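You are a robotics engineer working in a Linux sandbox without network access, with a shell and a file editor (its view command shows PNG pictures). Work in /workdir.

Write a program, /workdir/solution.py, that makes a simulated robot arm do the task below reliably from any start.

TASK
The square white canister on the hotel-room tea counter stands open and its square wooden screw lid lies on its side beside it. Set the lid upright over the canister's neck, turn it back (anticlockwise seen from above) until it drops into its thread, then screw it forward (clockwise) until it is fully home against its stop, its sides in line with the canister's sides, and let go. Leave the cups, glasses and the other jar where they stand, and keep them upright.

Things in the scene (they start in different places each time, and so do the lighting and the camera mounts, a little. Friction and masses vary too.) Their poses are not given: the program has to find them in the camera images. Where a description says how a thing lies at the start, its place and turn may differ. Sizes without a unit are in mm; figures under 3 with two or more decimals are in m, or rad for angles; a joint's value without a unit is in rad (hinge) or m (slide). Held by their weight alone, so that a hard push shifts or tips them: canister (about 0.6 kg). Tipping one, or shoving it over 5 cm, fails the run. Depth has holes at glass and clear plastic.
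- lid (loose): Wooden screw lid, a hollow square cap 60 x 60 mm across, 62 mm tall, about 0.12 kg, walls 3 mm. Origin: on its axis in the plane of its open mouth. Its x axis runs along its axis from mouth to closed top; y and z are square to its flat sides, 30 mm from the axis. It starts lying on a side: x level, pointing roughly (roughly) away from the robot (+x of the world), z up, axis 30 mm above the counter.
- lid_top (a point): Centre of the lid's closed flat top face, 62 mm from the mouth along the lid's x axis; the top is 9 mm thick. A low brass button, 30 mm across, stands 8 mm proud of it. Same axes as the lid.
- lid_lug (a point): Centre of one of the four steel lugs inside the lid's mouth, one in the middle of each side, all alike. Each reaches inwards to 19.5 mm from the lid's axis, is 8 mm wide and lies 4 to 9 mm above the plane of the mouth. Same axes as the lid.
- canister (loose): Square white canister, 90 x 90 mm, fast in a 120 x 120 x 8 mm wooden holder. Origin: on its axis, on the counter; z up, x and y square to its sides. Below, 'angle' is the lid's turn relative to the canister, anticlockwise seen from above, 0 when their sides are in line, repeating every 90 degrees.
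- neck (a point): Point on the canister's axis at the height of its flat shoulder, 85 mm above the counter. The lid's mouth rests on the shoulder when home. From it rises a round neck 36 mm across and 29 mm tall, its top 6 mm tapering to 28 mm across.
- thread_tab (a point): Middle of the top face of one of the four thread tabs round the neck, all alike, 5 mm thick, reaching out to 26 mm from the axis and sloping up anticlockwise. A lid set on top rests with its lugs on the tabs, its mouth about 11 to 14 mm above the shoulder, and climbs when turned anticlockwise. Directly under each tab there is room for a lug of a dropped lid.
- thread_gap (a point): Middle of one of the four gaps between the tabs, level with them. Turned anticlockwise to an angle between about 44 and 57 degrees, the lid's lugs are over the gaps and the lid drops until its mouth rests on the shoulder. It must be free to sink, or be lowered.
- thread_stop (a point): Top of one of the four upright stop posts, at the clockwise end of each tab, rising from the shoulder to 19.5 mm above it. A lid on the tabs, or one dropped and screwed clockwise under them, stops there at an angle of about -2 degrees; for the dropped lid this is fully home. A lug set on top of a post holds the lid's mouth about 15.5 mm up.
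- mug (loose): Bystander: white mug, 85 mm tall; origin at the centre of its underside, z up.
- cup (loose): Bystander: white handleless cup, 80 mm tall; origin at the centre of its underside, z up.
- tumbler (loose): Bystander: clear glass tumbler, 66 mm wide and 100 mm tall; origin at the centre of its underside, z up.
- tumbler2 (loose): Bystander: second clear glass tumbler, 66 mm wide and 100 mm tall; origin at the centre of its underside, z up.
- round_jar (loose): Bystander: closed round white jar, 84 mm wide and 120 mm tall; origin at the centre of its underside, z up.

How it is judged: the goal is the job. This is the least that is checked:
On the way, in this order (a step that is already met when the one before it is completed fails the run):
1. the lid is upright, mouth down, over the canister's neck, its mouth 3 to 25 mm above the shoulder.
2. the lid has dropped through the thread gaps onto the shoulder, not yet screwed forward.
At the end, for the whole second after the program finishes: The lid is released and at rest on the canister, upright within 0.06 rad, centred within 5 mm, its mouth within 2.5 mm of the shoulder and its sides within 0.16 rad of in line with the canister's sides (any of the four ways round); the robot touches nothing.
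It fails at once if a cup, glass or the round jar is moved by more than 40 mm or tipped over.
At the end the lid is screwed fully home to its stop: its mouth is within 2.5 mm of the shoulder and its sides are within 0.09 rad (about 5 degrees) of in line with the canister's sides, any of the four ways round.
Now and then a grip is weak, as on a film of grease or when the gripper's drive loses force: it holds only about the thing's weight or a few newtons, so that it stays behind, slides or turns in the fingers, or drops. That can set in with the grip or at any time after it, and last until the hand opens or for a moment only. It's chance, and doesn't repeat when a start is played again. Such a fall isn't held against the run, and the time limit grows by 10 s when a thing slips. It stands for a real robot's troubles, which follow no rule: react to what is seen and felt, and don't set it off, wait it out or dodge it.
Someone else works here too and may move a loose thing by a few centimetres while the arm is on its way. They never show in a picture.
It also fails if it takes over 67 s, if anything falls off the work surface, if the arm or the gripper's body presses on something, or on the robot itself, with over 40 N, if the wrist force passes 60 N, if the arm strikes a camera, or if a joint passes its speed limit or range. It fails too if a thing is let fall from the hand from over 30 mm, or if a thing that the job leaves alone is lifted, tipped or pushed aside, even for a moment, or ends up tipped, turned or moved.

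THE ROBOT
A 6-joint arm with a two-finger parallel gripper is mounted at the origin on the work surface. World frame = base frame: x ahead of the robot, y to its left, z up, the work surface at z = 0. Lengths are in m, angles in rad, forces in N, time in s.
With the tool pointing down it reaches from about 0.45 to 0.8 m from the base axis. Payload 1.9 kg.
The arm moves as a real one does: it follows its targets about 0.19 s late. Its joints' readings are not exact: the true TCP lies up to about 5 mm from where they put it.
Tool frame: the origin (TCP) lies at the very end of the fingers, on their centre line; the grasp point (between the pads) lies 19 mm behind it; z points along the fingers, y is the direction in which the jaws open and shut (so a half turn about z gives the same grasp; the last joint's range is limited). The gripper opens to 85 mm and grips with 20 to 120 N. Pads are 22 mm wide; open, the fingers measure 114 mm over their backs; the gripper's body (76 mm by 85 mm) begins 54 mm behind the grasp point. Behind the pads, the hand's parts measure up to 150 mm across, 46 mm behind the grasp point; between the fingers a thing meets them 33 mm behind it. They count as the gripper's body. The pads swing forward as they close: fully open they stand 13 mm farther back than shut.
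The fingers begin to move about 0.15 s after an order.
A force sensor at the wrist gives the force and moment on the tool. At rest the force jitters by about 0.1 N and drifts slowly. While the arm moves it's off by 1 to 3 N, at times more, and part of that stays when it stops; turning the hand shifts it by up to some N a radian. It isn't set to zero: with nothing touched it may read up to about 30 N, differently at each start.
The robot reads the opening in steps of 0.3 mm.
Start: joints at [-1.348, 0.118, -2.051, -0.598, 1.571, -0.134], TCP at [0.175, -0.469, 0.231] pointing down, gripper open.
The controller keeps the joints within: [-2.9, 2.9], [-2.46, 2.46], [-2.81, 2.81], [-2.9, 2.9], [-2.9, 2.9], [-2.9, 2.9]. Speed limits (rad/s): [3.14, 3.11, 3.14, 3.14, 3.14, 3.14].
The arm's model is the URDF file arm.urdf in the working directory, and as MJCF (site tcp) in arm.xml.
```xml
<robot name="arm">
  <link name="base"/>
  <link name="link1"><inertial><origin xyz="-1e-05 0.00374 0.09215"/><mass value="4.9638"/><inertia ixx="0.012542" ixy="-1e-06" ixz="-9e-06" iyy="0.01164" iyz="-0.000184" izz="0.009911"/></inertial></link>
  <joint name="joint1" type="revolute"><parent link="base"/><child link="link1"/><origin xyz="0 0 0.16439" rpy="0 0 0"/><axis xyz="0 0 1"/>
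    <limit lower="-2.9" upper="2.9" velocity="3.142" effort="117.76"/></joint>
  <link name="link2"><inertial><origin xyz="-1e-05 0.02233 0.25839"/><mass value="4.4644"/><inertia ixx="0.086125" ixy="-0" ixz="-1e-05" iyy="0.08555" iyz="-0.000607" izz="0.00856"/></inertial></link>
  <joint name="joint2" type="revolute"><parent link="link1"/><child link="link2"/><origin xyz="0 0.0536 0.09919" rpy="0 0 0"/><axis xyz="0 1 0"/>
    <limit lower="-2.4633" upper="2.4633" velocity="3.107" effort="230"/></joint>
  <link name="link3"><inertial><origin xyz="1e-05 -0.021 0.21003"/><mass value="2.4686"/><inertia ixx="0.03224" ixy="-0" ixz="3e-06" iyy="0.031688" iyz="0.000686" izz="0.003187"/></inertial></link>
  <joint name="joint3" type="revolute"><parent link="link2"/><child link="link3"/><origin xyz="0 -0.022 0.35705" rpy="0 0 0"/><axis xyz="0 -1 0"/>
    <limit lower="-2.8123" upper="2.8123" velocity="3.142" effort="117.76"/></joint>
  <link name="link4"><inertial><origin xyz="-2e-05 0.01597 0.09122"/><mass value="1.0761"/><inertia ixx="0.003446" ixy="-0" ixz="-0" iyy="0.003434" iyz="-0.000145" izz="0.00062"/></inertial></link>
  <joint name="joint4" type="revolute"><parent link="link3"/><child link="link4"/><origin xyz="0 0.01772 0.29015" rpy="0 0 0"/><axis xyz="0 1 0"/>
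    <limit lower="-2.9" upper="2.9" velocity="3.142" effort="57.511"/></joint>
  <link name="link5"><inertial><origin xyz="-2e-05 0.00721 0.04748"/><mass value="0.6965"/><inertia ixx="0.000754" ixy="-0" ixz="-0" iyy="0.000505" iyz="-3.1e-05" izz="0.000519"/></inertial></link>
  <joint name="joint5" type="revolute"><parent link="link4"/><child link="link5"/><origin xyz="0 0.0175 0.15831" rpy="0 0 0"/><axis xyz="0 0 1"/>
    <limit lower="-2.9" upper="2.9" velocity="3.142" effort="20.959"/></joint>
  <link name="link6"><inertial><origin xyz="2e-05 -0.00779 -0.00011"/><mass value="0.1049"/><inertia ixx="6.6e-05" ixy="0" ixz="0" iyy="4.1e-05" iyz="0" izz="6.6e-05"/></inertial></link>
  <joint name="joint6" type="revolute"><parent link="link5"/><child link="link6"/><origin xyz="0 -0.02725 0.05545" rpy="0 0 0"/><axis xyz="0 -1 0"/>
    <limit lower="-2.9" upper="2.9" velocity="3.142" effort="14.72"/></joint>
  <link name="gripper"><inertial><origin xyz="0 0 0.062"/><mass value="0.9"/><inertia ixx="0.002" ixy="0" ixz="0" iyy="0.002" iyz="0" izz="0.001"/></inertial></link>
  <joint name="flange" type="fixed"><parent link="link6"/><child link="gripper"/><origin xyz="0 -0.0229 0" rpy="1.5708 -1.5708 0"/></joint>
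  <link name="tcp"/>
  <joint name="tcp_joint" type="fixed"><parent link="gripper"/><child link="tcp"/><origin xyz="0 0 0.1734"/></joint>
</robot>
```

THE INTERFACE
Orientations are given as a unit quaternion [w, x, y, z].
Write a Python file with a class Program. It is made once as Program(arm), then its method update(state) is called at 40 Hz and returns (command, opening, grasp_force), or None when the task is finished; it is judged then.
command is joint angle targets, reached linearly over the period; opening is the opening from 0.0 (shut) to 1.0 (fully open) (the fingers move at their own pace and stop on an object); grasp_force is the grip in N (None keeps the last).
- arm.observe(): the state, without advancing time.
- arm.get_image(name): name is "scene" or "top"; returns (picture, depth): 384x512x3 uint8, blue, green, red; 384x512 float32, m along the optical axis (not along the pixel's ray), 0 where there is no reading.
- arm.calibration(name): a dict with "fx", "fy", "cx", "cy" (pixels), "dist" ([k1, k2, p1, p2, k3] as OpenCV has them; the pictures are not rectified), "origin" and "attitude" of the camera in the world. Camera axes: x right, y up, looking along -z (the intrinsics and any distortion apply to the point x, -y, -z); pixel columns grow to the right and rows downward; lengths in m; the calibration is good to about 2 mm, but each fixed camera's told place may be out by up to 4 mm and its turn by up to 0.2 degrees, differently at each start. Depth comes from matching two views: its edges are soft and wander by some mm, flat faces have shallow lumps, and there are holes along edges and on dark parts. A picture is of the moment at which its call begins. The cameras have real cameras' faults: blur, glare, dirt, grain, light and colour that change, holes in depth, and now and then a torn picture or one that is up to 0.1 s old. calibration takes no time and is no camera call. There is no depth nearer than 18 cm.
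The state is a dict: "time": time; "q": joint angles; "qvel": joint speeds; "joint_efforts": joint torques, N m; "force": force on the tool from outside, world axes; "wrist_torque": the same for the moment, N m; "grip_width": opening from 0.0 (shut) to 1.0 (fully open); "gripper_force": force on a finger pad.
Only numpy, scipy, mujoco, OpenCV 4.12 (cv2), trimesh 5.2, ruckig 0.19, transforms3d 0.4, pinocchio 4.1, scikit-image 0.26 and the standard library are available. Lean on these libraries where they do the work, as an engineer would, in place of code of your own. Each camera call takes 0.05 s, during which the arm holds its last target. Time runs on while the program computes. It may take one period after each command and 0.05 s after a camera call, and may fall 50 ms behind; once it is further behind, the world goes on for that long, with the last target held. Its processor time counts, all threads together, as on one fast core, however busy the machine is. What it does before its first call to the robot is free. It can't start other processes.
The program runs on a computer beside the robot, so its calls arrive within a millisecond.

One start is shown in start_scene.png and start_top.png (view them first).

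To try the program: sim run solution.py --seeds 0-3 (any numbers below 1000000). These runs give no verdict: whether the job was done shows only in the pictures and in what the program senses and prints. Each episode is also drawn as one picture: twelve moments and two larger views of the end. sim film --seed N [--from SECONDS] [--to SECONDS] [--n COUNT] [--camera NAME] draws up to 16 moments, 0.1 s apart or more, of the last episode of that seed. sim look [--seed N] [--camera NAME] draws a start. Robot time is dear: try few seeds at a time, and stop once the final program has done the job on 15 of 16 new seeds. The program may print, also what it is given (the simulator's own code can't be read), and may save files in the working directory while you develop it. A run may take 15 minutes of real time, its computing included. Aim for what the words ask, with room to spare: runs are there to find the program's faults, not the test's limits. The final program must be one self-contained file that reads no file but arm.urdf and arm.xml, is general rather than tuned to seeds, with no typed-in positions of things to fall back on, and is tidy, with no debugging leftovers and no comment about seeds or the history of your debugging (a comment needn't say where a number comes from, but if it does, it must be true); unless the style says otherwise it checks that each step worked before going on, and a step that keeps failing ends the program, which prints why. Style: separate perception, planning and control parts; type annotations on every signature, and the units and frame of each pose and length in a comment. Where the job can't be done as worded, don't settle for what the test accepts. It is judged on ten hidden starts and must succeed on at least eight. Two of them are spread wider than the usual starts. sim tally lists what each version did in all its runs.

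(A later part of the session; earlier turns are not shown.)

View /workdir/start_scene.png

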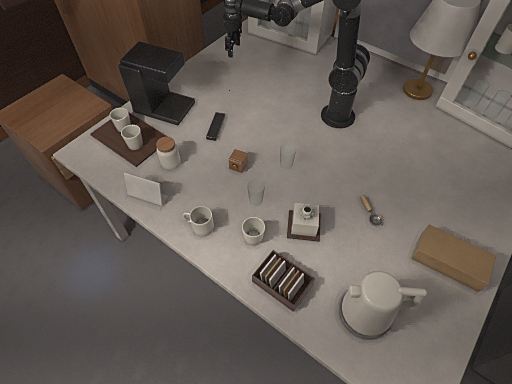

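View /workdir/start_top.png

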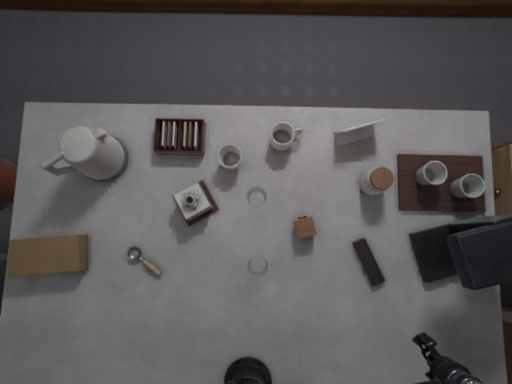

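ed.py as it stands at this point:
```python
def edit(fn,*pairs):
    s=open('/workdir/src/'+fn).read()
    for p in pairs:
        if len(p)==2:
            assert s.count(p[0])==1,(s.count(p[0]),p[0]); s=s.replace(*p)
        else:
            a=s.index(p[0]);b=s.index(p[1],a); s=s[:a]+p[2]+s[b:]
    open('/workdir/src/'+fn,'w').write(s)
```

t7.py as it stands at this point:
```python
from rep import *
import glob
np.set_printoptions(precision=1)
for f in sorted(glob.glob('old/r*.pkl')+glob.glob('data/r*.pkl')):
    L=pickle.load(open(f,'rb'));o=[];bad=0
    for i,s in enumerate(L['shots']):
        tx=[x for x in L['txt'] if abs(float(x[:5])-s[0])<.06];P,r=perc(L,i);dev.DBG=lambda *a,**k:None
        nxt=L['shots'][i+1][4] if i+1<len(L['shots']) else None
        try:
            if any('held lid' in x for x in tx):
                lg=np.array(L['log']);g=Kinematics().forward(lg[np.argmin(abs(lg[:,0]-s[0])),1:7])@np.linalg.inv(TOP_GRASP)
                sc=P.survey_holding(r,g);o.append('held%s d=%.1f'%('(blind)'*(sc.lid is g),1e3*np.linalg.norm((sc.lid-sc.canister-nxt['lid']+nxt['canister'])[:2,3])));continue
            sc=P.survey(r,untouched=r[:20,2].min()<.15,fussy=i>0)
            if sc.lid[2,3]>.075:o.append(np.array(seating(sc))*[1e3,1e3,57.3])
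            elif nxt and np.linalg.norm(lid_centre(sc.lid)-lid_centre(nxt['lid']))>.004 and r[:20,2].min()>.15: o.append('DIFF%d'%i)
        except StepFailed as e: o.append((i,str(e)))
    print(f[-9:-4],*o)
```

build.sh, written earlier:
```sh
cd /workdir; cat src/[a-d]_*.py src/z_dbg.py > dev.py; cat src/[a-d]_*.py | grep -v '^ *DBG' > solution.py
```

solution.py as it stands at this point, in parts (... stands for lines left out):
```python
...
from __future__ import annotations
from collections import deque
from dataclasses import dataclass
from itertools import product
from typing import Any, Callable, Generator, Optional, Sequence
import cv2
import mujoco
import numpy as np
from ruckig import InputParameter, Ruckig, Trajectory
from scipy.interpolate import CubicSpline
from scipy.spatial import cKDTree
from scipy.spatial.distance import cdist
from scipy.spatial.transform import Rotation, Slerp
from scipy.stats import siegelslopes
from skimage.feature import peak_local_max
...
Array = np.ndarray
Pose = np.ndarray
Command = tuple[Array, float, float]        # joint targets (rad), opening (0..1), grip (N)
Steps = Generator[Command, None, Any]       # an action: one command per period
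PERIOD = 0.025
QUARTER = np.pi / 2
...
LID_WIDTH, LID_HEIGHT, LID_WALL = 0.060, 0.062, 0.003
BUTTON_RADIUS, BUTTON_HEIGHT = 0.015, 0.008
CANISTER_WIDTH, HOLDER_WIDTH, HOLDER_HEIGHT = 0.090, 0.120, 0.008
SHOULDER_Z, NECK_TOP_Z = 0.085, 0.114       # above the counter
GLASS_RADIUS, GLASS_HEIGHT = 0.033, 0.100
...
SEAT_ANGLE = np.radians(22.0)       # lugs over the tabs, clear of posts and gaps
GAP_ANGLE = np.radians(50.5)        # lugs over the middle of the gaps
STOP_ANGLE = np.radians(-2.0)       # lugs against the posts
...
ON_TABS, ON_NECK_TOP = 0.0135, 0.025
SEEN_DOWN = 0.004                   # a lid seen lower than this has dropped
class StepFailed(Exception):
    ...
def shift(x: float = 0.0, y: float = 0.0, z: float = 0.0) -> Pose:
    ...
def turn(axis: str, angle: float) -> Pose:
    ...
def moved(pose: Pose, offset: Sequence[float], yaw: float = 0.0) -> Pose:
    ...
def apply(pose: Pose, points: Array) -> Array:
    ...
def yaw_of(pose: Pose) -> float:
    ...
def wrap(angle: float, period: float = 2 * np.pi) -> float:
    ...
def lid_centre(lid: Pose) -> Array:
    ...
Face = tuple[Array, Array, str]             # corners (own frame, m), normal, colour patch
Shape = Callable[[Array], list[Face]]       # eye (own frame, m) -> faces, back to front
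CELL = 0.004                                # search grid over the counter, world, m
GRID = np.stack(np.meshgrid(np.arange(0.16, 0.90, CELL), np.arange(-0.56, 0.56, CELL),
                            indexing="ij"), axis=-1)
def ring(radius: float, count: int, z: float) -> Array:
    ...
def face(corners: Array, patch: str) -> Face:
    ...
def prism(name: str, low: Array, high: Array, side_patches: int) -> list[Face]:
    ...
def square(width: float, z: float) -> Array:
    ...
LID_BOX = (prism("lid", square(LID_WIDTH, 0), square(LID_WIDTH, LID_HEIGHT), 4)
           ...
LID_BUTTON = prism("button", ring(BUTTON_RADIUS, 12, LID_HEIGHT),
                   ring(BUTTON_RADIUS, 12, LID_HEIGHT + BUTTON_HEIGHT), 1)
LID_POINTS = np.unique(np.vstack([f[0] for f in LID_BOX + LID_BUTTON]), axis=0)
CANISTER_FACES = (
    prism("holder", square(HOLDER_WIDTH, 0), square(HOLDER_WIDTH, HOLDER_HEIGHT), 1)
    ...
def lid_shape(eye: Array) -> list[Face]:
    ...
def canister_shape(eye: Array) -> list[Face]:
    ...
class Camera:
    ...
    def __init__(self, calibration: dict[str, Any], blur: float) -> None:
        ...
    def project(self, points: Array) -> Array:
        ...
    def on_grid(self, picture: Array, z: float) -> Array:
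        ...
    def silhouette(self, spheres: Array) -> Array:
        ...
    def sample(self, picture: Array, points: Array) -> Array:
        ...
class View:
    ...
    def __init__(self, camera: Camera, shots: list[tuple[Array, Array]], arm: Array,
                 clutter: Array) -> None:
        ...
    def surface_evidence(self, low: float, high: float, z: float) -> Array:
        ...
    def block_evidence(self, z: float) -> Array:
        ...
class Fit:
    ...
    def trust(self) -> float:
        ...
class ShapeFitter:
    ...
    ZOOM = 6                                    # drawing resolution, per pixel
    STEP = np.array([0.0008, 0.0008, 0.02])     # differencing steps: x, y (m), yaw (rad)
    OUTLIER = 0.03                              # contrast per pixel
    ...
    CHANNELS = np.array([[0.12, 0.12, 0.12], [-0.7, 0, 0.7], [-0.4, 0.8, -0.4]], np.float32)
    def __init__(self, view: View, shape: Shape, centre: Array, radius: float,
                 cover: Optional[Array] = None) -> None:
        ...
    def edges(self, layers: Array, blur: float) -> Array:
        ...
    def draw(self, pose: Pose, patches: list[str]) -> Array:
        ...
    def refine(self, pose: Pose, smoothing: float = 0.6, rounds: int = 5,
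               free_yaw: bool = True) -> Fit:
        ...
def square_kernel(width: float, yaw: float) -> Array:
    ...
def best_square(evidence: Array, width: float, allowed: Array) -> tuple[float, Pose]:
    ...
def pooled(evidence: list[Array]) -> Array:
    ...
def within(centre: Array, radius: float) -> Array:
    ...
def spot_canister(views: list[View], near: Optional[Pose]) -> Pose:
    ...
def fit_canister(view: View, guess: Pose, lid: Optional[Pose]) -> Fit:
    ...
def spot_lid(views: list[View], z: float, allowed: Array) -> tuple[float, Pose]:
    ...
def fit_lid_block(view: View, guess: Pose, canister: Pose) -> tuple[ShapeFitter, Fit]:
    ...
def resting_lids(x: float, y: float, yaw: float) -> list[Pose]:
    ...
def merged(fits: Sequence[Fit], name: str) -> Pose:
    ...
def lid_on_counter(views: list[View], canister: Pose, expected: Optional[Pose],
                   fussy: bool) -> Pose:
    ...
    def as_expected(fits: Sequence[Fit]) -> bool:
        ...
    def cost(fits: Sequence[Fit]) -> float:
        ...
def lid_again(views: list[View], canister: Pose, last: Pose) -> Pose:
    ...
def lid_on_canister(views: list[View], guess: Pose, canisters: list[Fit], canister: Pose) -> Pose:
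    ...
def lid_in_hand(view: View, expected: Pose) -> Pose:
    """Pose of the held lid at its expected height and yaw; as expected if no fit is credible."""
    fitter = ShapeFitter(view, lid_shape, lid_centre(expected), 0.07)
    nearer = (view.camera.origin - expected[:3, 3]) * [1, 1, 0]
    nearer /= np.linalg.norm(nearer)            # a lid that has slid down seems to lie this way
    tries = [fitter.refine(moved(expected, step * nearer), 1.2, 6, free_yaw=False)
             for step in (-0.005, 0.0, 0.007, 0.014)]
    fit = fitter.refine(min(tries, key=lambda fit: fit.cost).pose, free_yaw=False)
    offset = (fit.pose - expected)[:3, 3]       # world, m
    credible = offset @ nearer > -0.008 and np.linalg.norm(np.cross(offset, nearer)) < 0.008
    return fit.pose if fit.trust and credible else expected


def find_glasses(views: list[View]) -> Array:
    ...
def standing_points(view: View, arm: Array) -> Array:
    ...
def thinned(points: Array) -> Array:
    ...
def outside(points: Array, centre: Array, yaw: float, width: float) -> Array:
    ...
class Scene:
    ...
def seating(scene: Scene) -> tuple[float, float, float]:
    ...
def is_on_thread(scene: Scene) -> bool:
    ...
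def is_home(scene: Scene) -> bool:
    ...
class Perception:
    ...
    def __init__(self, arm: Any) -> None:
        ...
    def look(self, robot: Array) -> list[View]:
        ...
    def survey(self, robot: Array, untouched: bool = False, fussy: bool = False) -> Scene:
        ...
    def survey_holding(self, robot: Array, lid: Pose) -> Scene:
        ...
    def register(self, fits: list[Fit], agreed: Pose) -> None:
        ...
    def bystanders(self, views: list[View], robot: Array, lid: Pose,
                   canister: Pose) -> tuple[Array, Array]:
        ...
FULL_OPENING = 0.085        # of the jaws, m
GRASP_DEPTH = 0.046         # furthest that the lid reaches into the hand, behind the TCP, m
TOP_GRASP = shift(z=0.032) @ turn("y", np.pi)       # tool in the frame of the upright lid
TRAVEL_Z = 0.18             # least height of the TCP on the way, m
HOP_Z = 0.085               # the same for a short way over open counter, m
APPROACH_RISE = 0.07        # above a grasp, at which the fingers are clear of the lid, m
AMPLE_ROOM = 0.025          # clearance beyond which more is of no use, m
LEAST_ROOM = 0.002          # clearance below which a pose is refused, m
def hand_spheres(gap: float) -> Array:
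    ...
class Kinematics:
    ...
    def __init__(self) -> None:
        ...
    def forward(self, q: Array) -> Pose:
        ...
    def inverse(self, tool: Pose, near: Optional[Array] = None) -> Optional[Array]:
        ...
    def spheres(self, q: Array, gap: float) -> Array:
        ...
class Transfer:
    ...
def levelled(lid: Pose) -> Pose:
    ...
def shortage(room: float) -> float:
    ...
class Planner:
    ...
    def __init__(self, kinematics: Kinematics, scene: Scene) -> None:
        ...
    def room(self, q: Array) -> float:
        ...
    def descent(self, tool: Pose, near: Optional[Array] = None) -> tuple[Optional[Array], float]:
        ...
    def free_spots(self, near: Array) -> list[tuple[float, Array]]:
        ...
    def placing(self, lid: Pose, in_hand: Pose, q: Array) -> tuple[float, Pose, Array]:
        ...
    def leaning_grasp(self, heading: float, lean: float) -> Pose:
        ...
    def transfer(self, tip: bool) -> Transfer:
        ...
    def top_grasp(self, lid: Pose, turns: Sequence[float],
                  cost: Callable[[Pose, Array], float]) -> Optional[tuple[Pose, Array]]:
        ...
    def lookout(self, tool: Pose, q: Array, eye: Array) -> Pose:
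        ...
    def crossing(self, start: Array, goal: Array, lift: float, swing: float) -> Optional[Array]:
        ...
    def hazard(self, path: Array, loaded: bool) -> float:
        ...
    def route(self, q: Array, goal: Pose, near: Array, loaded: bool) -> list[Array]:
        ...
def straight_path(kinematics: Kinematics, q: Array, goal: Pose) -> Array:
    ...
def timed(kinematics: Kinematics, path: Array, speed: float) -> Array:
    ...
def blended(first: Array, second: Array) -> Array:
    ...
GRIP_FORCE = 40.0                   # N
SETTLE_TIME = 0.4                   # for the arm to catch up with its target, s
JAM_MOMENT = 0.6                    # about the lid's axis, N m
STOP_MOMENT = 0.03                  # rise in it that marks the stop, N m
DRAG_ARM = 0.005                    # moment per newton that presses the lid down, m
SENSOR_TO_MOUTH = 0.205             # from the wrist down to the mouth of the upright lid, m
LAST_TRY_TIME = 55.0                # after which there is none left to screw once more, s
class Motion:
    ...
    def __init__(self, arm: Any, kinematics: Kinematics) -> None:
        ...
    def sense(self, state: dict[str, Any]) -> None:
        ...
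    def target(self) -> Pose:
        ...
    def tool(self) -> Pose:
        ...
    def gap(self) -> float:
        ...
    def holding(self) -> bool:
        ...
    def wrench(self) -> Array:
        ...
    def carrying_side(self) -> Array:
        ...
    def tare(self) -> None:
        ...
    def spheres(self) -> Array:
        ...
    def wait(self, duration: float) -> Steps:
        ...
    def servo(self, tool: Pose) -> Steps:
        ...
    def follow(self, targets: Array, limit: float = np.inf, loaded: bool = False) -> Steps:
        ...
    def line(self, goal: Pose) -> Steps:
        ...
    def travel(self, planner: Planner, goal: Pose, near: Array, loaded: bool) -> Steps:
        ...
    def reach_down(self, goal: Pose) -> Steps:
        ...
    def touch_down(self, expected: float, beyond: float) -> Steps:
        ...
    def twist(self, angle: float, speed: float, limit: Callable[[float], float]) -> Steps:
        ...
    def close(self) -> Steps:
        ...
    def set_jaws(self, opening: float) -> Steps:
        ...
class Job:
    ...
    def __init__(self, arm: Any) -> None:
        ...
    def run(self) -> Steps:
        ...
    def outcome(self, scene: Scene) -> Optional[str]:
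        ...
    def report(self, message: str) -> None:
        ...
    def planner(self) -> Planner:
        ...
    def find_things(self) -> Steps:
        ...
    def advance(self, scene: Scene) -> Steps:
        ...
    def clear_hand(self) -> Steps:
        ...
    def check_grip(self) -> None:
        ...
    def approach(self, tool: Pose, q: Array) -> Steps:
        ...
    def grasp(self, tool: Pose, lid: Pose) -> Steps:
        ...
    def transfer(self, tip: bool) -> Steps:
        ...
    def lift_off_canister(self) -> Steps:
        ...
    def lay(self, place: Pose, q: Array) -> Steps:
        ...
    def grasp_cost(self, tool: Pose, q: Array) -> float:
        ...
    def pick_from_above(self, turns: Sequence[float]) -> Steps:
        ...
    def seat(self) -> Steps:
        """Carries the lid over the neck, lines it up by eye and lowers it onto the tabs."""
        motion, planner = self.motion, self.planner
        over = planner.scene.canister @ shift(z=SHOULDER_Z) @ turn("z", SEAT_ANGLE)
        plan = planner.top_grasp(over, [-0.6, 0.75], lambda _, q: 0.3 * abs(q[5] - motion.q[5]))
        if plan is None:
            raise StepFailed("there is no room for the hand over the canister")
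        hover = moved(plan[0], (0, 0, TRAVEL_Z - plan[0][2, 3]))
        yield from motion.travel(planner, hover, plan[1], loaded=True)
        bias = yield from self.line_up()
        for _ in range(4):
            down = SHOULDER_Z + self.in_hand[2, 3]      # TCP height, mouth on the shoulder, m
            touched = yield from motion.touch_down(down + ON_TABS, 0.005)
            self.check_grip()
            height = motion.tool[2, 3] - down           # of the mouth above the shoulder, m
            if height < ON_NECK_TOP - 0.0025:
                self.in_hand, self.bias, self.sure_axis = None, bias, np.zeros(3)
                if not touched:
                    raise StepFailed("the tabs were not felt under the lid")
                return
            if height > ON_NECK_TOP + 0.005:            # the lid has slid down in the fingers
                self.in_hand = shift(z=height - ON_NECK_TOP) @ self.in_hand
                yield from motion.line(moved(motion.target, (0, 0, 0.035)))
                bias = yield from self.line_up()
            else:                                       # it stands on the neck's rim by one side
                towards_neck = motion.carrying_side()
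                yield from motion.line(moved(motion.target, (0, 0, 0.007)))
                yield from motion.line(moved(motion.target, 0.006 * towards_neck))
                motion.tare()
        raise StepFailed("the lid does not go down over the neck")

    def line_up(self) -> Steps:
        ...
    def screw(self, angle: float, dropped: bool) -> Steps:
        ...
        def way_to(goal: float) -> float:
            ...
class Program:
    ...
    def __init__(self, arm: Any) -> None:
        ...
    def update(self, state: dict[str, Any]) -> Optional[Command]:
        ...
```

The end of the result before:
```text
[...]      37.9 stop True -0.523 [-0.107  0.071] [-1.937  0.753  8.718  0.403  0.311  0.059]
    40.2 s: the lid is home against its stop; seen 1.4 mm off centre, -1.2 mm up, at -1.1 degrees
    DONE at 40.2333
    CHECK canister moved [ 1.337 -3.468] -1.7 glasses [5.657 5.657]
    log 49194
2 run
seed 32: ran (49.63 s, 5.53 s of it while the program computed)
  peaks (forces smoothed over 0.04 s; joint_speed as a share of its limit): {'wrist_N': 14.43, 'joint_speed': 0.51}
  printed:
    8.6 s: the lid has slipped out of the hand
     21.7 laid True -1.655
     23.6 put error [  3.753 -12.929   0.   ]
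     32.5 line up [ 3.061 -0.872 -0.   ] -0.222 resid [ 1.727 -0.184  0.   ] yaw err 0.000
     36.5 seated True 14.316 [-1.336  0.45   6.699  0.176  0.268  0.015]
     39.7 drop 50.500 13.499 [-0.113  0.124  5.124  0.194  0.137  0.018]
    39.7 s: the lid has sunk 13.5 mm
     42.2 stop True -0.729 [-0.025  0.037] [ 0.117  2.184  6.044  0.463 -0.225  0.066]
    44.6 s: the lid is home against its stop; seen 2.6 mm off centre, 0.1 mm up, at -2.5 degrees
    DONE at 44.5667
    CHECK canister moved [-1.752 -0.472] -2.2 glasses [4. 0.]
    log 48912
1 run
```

```bash
cd /workdir; set -e; python3 - <<'E'
from ed import edit
edit('b_perc.py',
("    credible = offset @ nearer > -0.008 and np.linalg.norm(np.cross(offset, nearer)) < 0.008\n",
"""    most = 0.025 if min(fit.quality, fit.in_sight) > 0.55 else 0.008    # a slide needs a clear fit
    credible = -0.008 < offset @ nearer < most and np.linalg.norm(np.cross(offset, nearer)) < 0.008
"""))
edit('d_ctrl.py',("        bias = yield from self.line_up()\n        for _ in range(4):","        bias = yield from self.line_up()\n        for _ in range(5):"))
E
sh build.sh; awk 'length>100{print FILENAME":"FNR}' solution.py; grep -n -i 'dbg\|seed' solution.py || true; python3 t7.py | tail -1; md5sum solution.py; sim run solution.py --seeds 3000-3007 | grep -v 'drawn\|printed'
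```

```text
51963 held d=0.2 held d=8.6 [ 1.7 -0.7 -1.6] [ 0.4 -2.  -1.7]
53d192fc466fa2582d182d89d1ab8d94  solution.py
seed 3000: ran (50.72 s, 5.69 s of it while the program computed)
  peaks (forces smoothed over 0.04 s; joint_speed as a share of its limit): {'wrist_N': 7.38, 'joint_speed': 0.51}; upsets: ['lid was moved 17 mm at 3.1 s']
    43.8 s: the lid has sunk 13.4 mm
    48.6 s: the lid is home against its stop; seen 1.7 mm off centre, -1.0 mm up, at -1.7 degrees
seed 3001: ran (37.26 s, 3.58 s of it while the program computed)
  peaks (forces smoothed over 0.04 s; joint_speed as a share of its limit): {'wrist_N': 9.4, 'joint_speed': 0.51}
    30.2 s: the lid has sunk 14.1 mm
    35.1 s: the lid is home against its stop; seen 2.1 mm off centre, -3.3 mm up, at -1.4 degrees
seed 3002: ran (38.06 s, 3.68 s of it while the program computed)
  peaks (forces smoothed over 0.04 s; joint_speed as a share of its limit): {'wrist_N': 9.3, 'joint_speed': 0.51}
    31.0 s: the lid has sunk 13.5 mm
    35.9 s: the lid is home against its stop; seen 1.9 mm off centre, -1.0 mm up, at -1.6 degrees
seed 3003: ran (36.98 s, 3.58 s of it while the program computed)
  peaks (forces smoothed over 0.04 s; joint_speed as a share of its limit): {'wrist_N': 7.92, 'joint_speed': 0.51}
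    30.1 s: the lid has sunk 13.4 mm
    34.9 s: the lid is home against its stop; seen 0.9 mm off centre, -1.5 mm up, at -1.4 degrees
seed 3004: ran (37.75 s, 3.67 s of it while the program computed)
  peaks (forces smoothed over 0.04 s; joint_speed as a share of its limit): {'wrist_N': 7.5, 'joint_speed': 0.51}
    30.8 s: the lid has sunk 13.4 mm
    35.6 s: the lid is home against its stop; seen 2.2 mm off centre, 0.2 mm up, at -2.6 degrees
seed 3005: ran (39.01 s, 4.06 s of it while the program computed)
  peaks (forces smoothed over 0.04 s; joint_speed as a share of its limit): {'wrist_N': 7.03, 'joint_speed': 0.51}; upsets: ['lid was moved 35 mm at 3.3 s']
    32.1 s: the lid has sunk 13.5 mm
    36.9 s: the lid is home against its stop; seen 2.0 mm off centre, -0.2 mm up, at -0.8 degrees
seed 3006: ran (40.53 s, 4.22 s of it while the program computed)
  peaks (forces smoothed over 0.04 s; joint_speed as a share of its limit): {'wrist_N': 9.14, 'joint_speed': 0.51}; upsets: ['lid was moved 27 mm at 3.3 s']
    33.5 s: the lid has sunk 13.5 mm
    38.4 s: the lid is home against its stop; seen 0.4 mm off centre, -1.8 mm up, at -4.2 degrees
seed 3007: ran (46.57 s, 5.52 s of it while the program computed)
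  peaks (forces smoothed over 0.04 s; joint_speed as a share of its limit): {'wrist_N': 8.84, 'joint_speed': 0.51}; upsets: ['lid was moved 22 mm at 3.3 s']
    22.6 s: the lid has slipped out of the hand
    39.6 s: the lid has sunk 13.5 mm
    44.4 s: the lid is home against its stop; seen 1.1 mm off centre, -3.0 mm up, at -1.5 degrees
8 run
```

```bash
cd /workdir; sim run solution.py --seeds 3008-3015 | grep -v 'drawn\|printed'; md5sum solution.py; sim tally | tail -16; python3 - <<'E'
import cv2,glob,numpy as np
I=[cv2.imread(glob.glob(f'pics/film_*_{s}.png')[0])[760:960,790:1050] for s in range(3000,3016)]
cv2.imwrite('pics/a.png',cv2.resize(np.vstack([np.hstack(I[i:i+4]) for i in range(0,16,4)]),None,fx=1.9,fy=1.9,interpolation=cv2.INTER_CUBIC))
E
```

View /workdir/pics/a.png

```text
seed 3008: ran (46.8 s, 5.83 s of it while the program computed)
  peaks (forces smoothed over 0.04 s; joint_speed as a share of its limit): {'wrist_N': 9.98, 'joint_speed': 0.51}; upsets: ['lid was moved 26 mm at 2.3 s']
    22.4 s: the lid has slipped out of the hand
    39.9 s: the lid has sunk 13.5 mm
    44.7 s: the lid is home against its stop; seen 1.6 mm off centre, -0.6 mm up, at -2.4 degrees
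seed 3009: ran (39.54 s, 3.94 s of it while the program computed)
  peaks (forces smoothed over 0.04 s; joint_speed as a share of its limit): {'wrist_N': 7.21, 'joint_speed': 0.51}; upsets: ['lid was moved 21 mm at 2.3 s']
    32.7 s: the lid has sunk 13.5 mm
    37.5 s: the lid is home against its stop; seen 2.6 mm off centre, 1.9 mm up, at -2.9 degrees
seed 3010: ran (39.44 s, 4.14 s of it while the program computed)
  peaks (forces smoothed over 0.04 s; joint_speed as a share of its limit): {'wrist_N': 7.26, 'joint_speed': 0.51}; upsets: ['lid was moved 18 mm at 2.9 s']
    32.5 s: the lid has sunk 13.5 mm
    37.4 s: the lid is home against its stop; seen 0.3 mm off centre, -0.7 mm up, at -2.9 degrees
seed 3011: ran (49.92 s, 5.07 s of it while the program computed)
  peaks (forces smoothed over 0.04 s; joint_speed as a share of its limit): {'wrist_N': 8.42, 'joint_speed': 0.51}; upsets: ['lid was moved 27 mm at 2.4 s']
    43.0 s: the lid has sunk 13.5 mm
    47.8 s: the lid is home against its stop; seen 0.9 mm off centre, 0.1 mm up, at -2.8 degrees
seed 3012: ran (36.78 s, 3.58 s of it while the program computed)
  peaks (forces smoothed over 0.04 s; joint_speed as a share of its limit): {'wrist_N': 9.56, 'joint_speed': 0.51}
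    29.7 s: the lid has sunk 13.5 mm
    34.6 s: the lid is home against its stop; seen 0.9 mm off centre, -2.5 mm up, at -2.0 degrees
seed 3013: ran (36.98 s, 3.52 s of it while the program computed)
  peaks (forces smoothed over 0.04 s; joint_speed as a share of its limit): {'wrist_N': 7.65, 'joint_speed': 0.51}
    30.1 s: the lid has sunk 13.4 mm
    34.9 s: the lid is home against its stop; seen 0.6 mm off centre, -2.3 mm up, at -1.7 degrees
seed 3014: ran (10.98 s, 3.68 s of it while the program computed)
  peaks (forces smoothed over 0.04 s; joint_speed as a share of its limit): {'wrist_N': 1.51, 'joint_speed': 0.28}; upsets: ['lid was moved 22 mm at 3.8 s']
    0.1 s: there is no room to pick the lid up and put it down
    5.0 s: there is no room to pick the lid up and put it down
    6.7 s: there is no room to pick the lid up and put it down
    6.7 s: there is no room to pick the lid up and put it down
    6.7 s: there is no room to pick the lid up and put it down
    6.7 s: there is no room to pick the lid up and put it down
    6.7 s: giving up, as steps keep failing; last of all, there is no room to pick the lid up and put it down
seed 3015: ran (38.78 s, 4.08 s of it while the program computed)
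  peaks (forces smoothed over 0.04 s; joint_speed as a share of its limit): {'wrist_N': 8.58, 'joint_speed': 0.51}; upsets: ['lid was moved 17 mm at 2.9 s']
    31.9 s: the lid has sunk 13.5 mm
    36.7 s: the lid is home against its stop; seen 1.0 mm off centre, -2.2 mm up, at -1.6 degrees
8 run
53d192fc466fa2582d182d89d1ab8d94  solution.py
versions 1-9: 44 runs
version 10, dev_low.py: 1 runs, on seeds 26; peak wrist force 10 N, highest fall 0 mm, largest shift of a thing to be left alone 0 mm
version 11, dev_wrongway.py: 2 runs, on seeds 12,27; peak wrist force 12 N, highest fall 0 mm, largest shift of a thing to be left alone 0 mm
version 12, dev_tabs.py: 1 runs, on seeds 28; peak wrist force 7 N, highest fall 0 mm, largest shift of a thing to be left alone 0 mm
version 13, dev_behind.py: 1 runs, on seeds 29; peak wrist force 9 N, highest fall 0 mm, largest shift of a thing to be left alone 0 mm
version 14, dev_putback.py: 1 runs, on seeds 30; peak wrist force 7 N, highest fall 0 mm, largest shift of a thing to be left alone 0 mm
version 15, solution.py: 8 runs, on seeds 1000-1007; peak wrist force 11 N, highest fall 0 mm, largest shift of a thing to be left alone 0 mm
version 16, solution.py: 8 runs, on seeds 2000-2007; peak wrist force 28 N, highest fall 0 mm, largest shift of a thing to be left alone 0 mm
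version 17, dev40.py: 1 runs, on seeds 2004; peak wrist force 66 N, highest fall 3 mm, largest shift of a thing to be left alone 0 mm
version 18, dev.py: 1 runs, on seeds 2004; peak wrist force 8 N, highest fall 0 mm, largest shift of a thing to be left alone 0 mm
version 19, dev_miss.py: 2 runs, on seeds 31,2004; peak wrist force 13 N, highest fall 0 mm, largest shift of a thing to be left alone 0 mm
version 20, dev_low.py: 1 runs, on seeds 32; peak wrist force 14 N, highest fall 0 mm, largest shift of a thing to be left alone 0 mm
version 21, solution.py as it stands: 16 runs, on seeds 3000-3015; peak wrist force 10 N, highest fall 0 mm, largest shift of a thing to be left alone 0 mm
```

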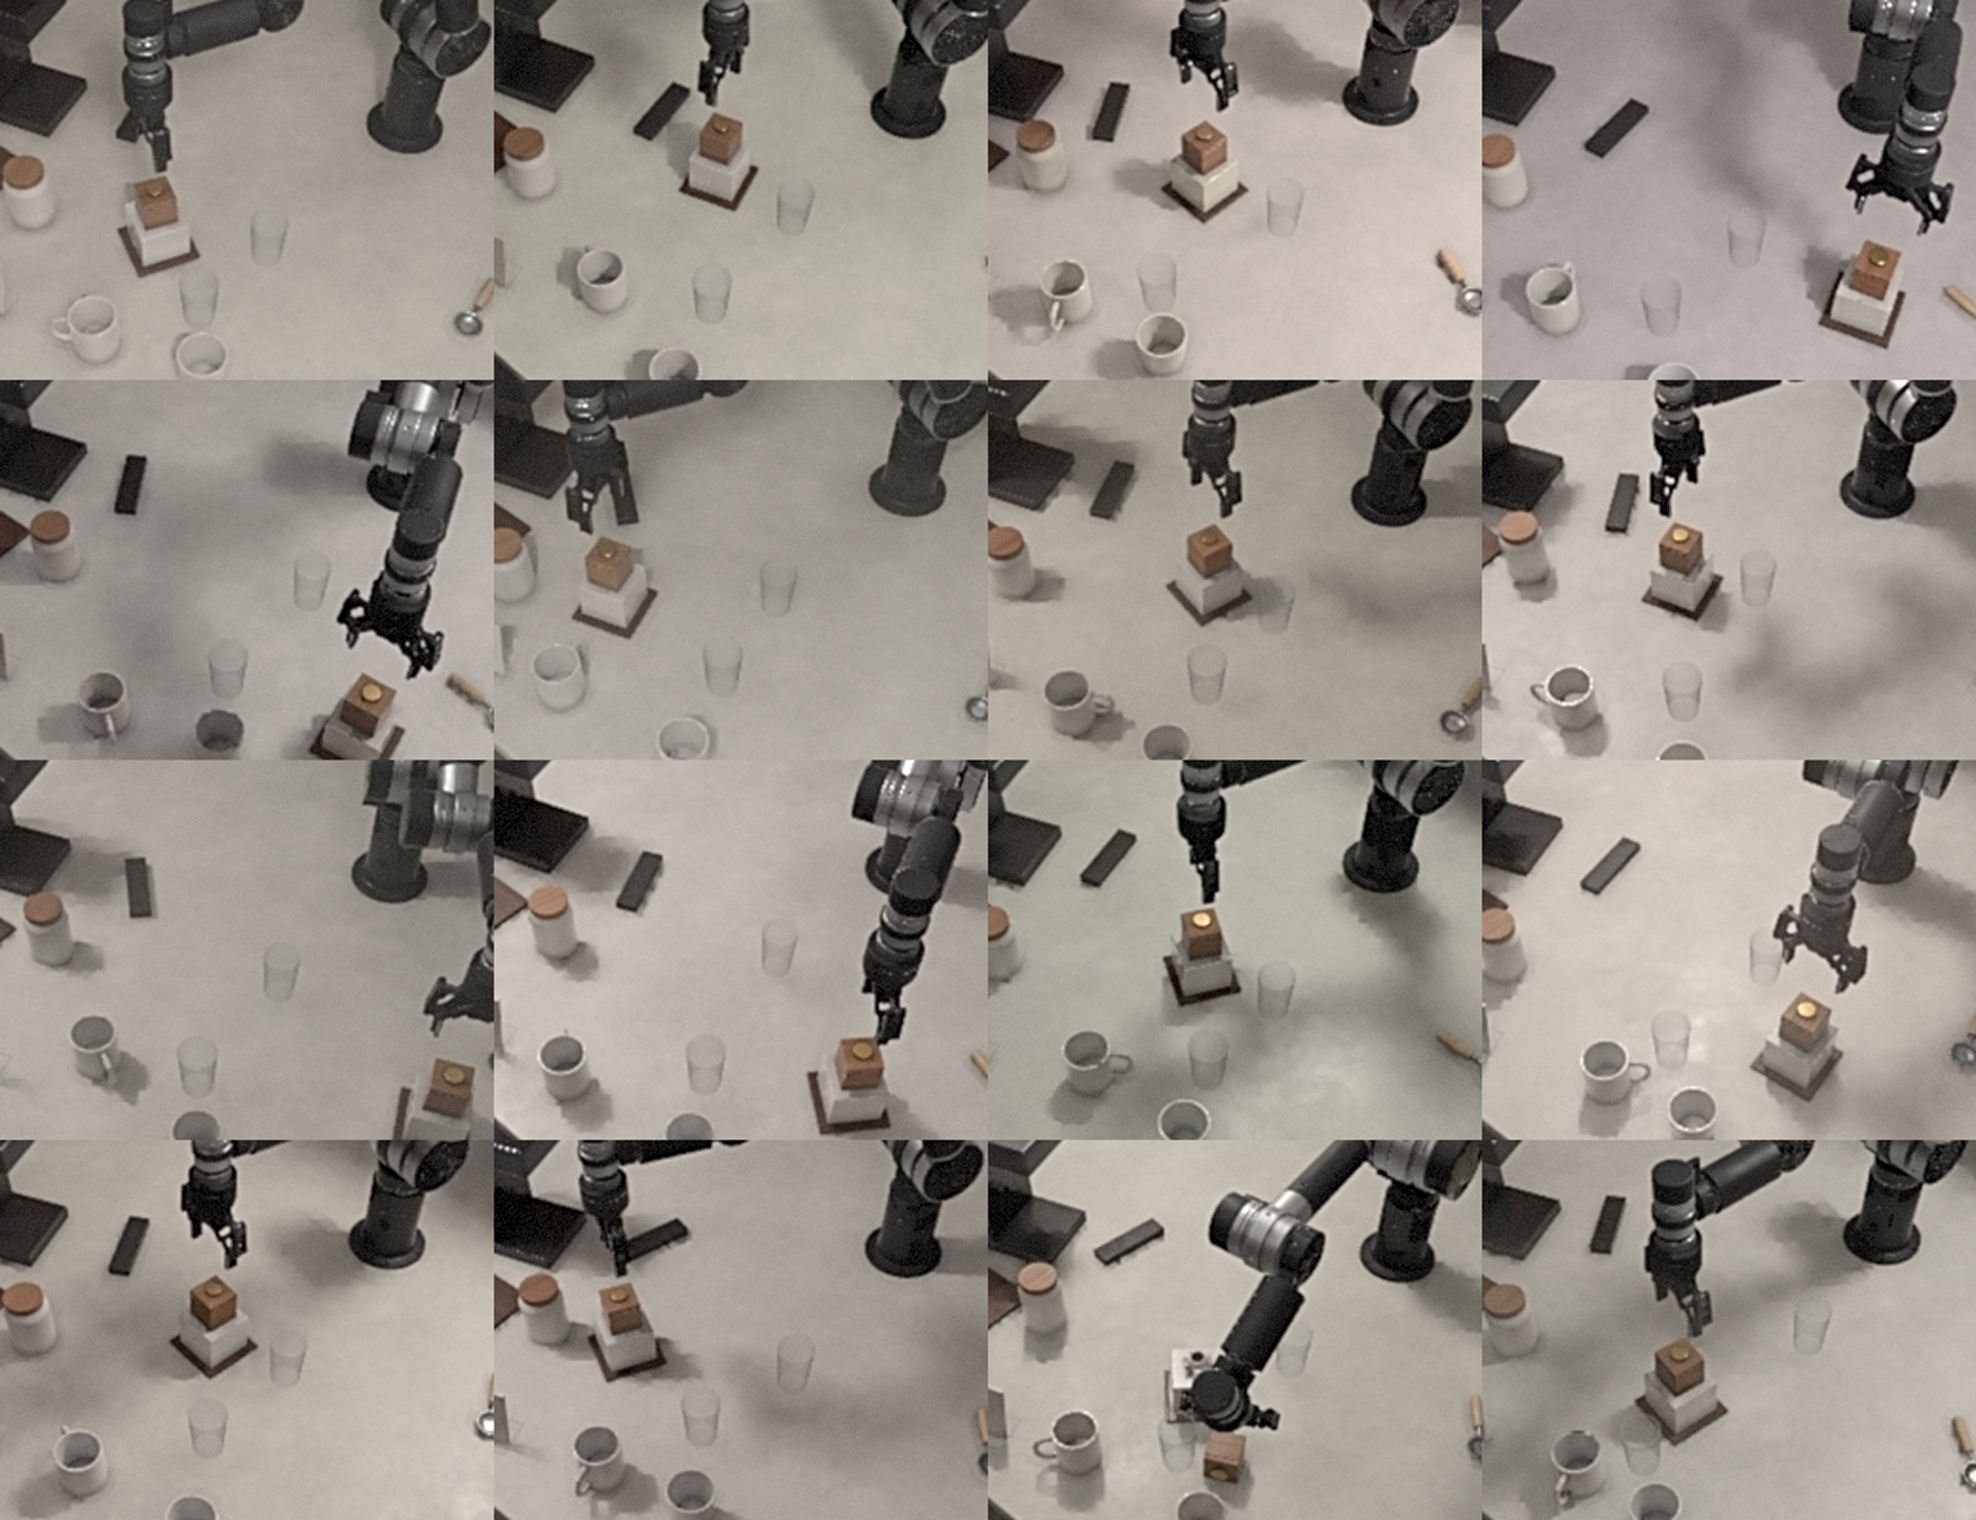

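```bash
cd /workdir; cp pics/film_*_3014.png pics/f.png; md5sum solution.py; grep -n 'open(\|from_xml\|^import\|^from' solution.py
```

View /workdir/pics/f.png

```text
53d192fc466fa2582d182d89d1ab8d94  solution.py
13:from __future__ import annotations
15:from collections import deque
16:from dataclasses import dataclass
17:from itertools import product
18:from typing import Any, Callable, Generator, Optional, Sequence
20:import cv2
21:import mujoco
22:import numpy as np
23:from ruckig import InputParameter, Ruckig, Trajectory
24:from scipy.interpolate import CubicSpline
25:from scipy.spatial import cKDTree
26:from scipy.spatial.distance import cdist
27:from scipy.spatial.transform import Rotation, Slerp
28:from scipy.stats import siegelslopes
29:from skimage.feature import peak_local_max
716:        self.model = mujoco.MjModel.from_xml_path("arm.xml")
```

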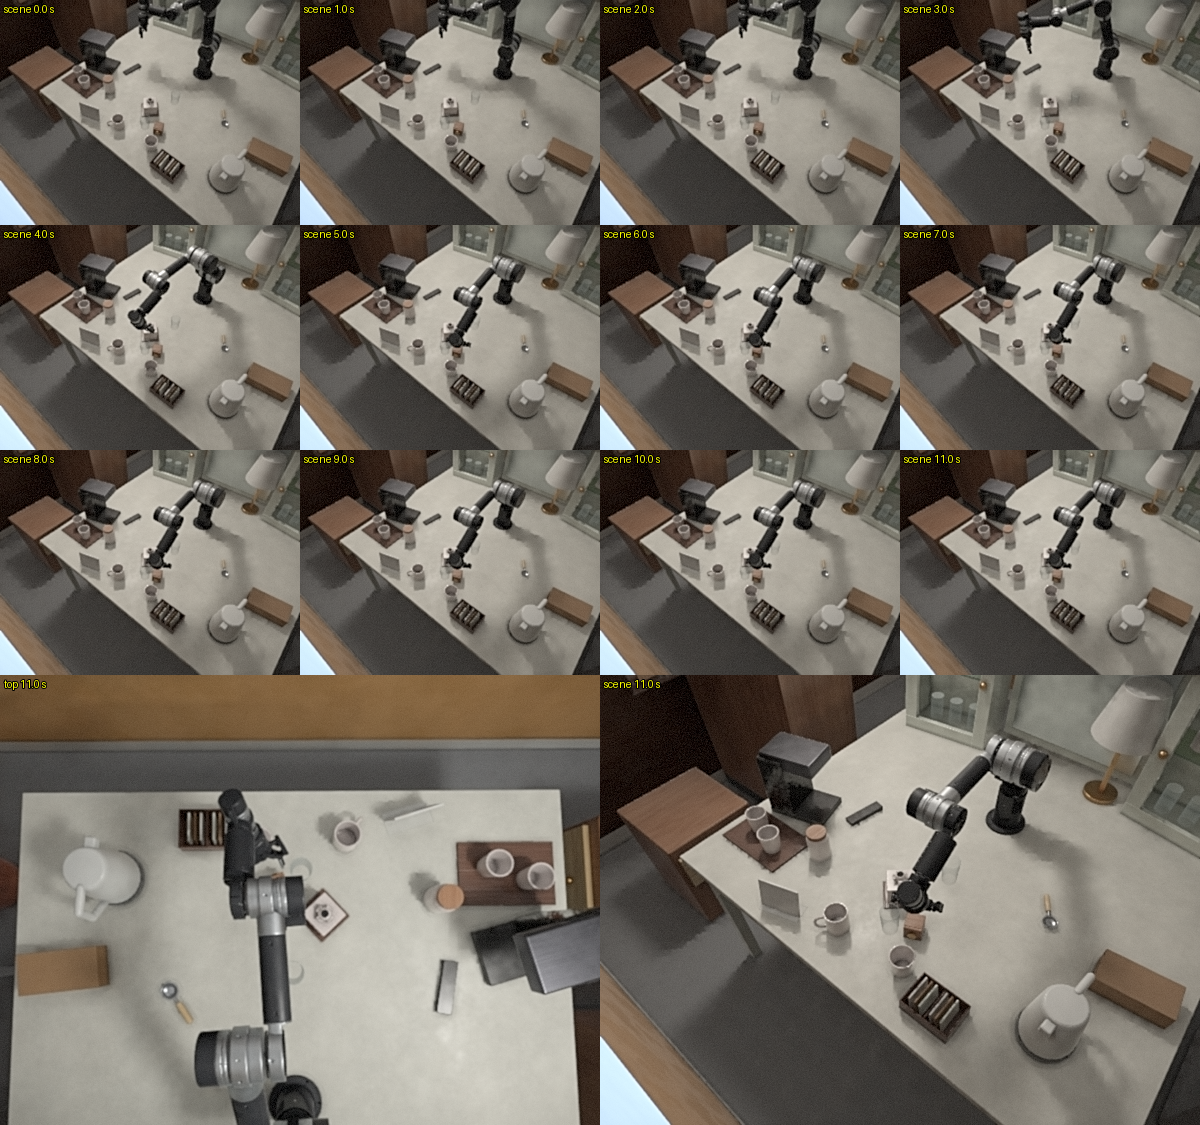

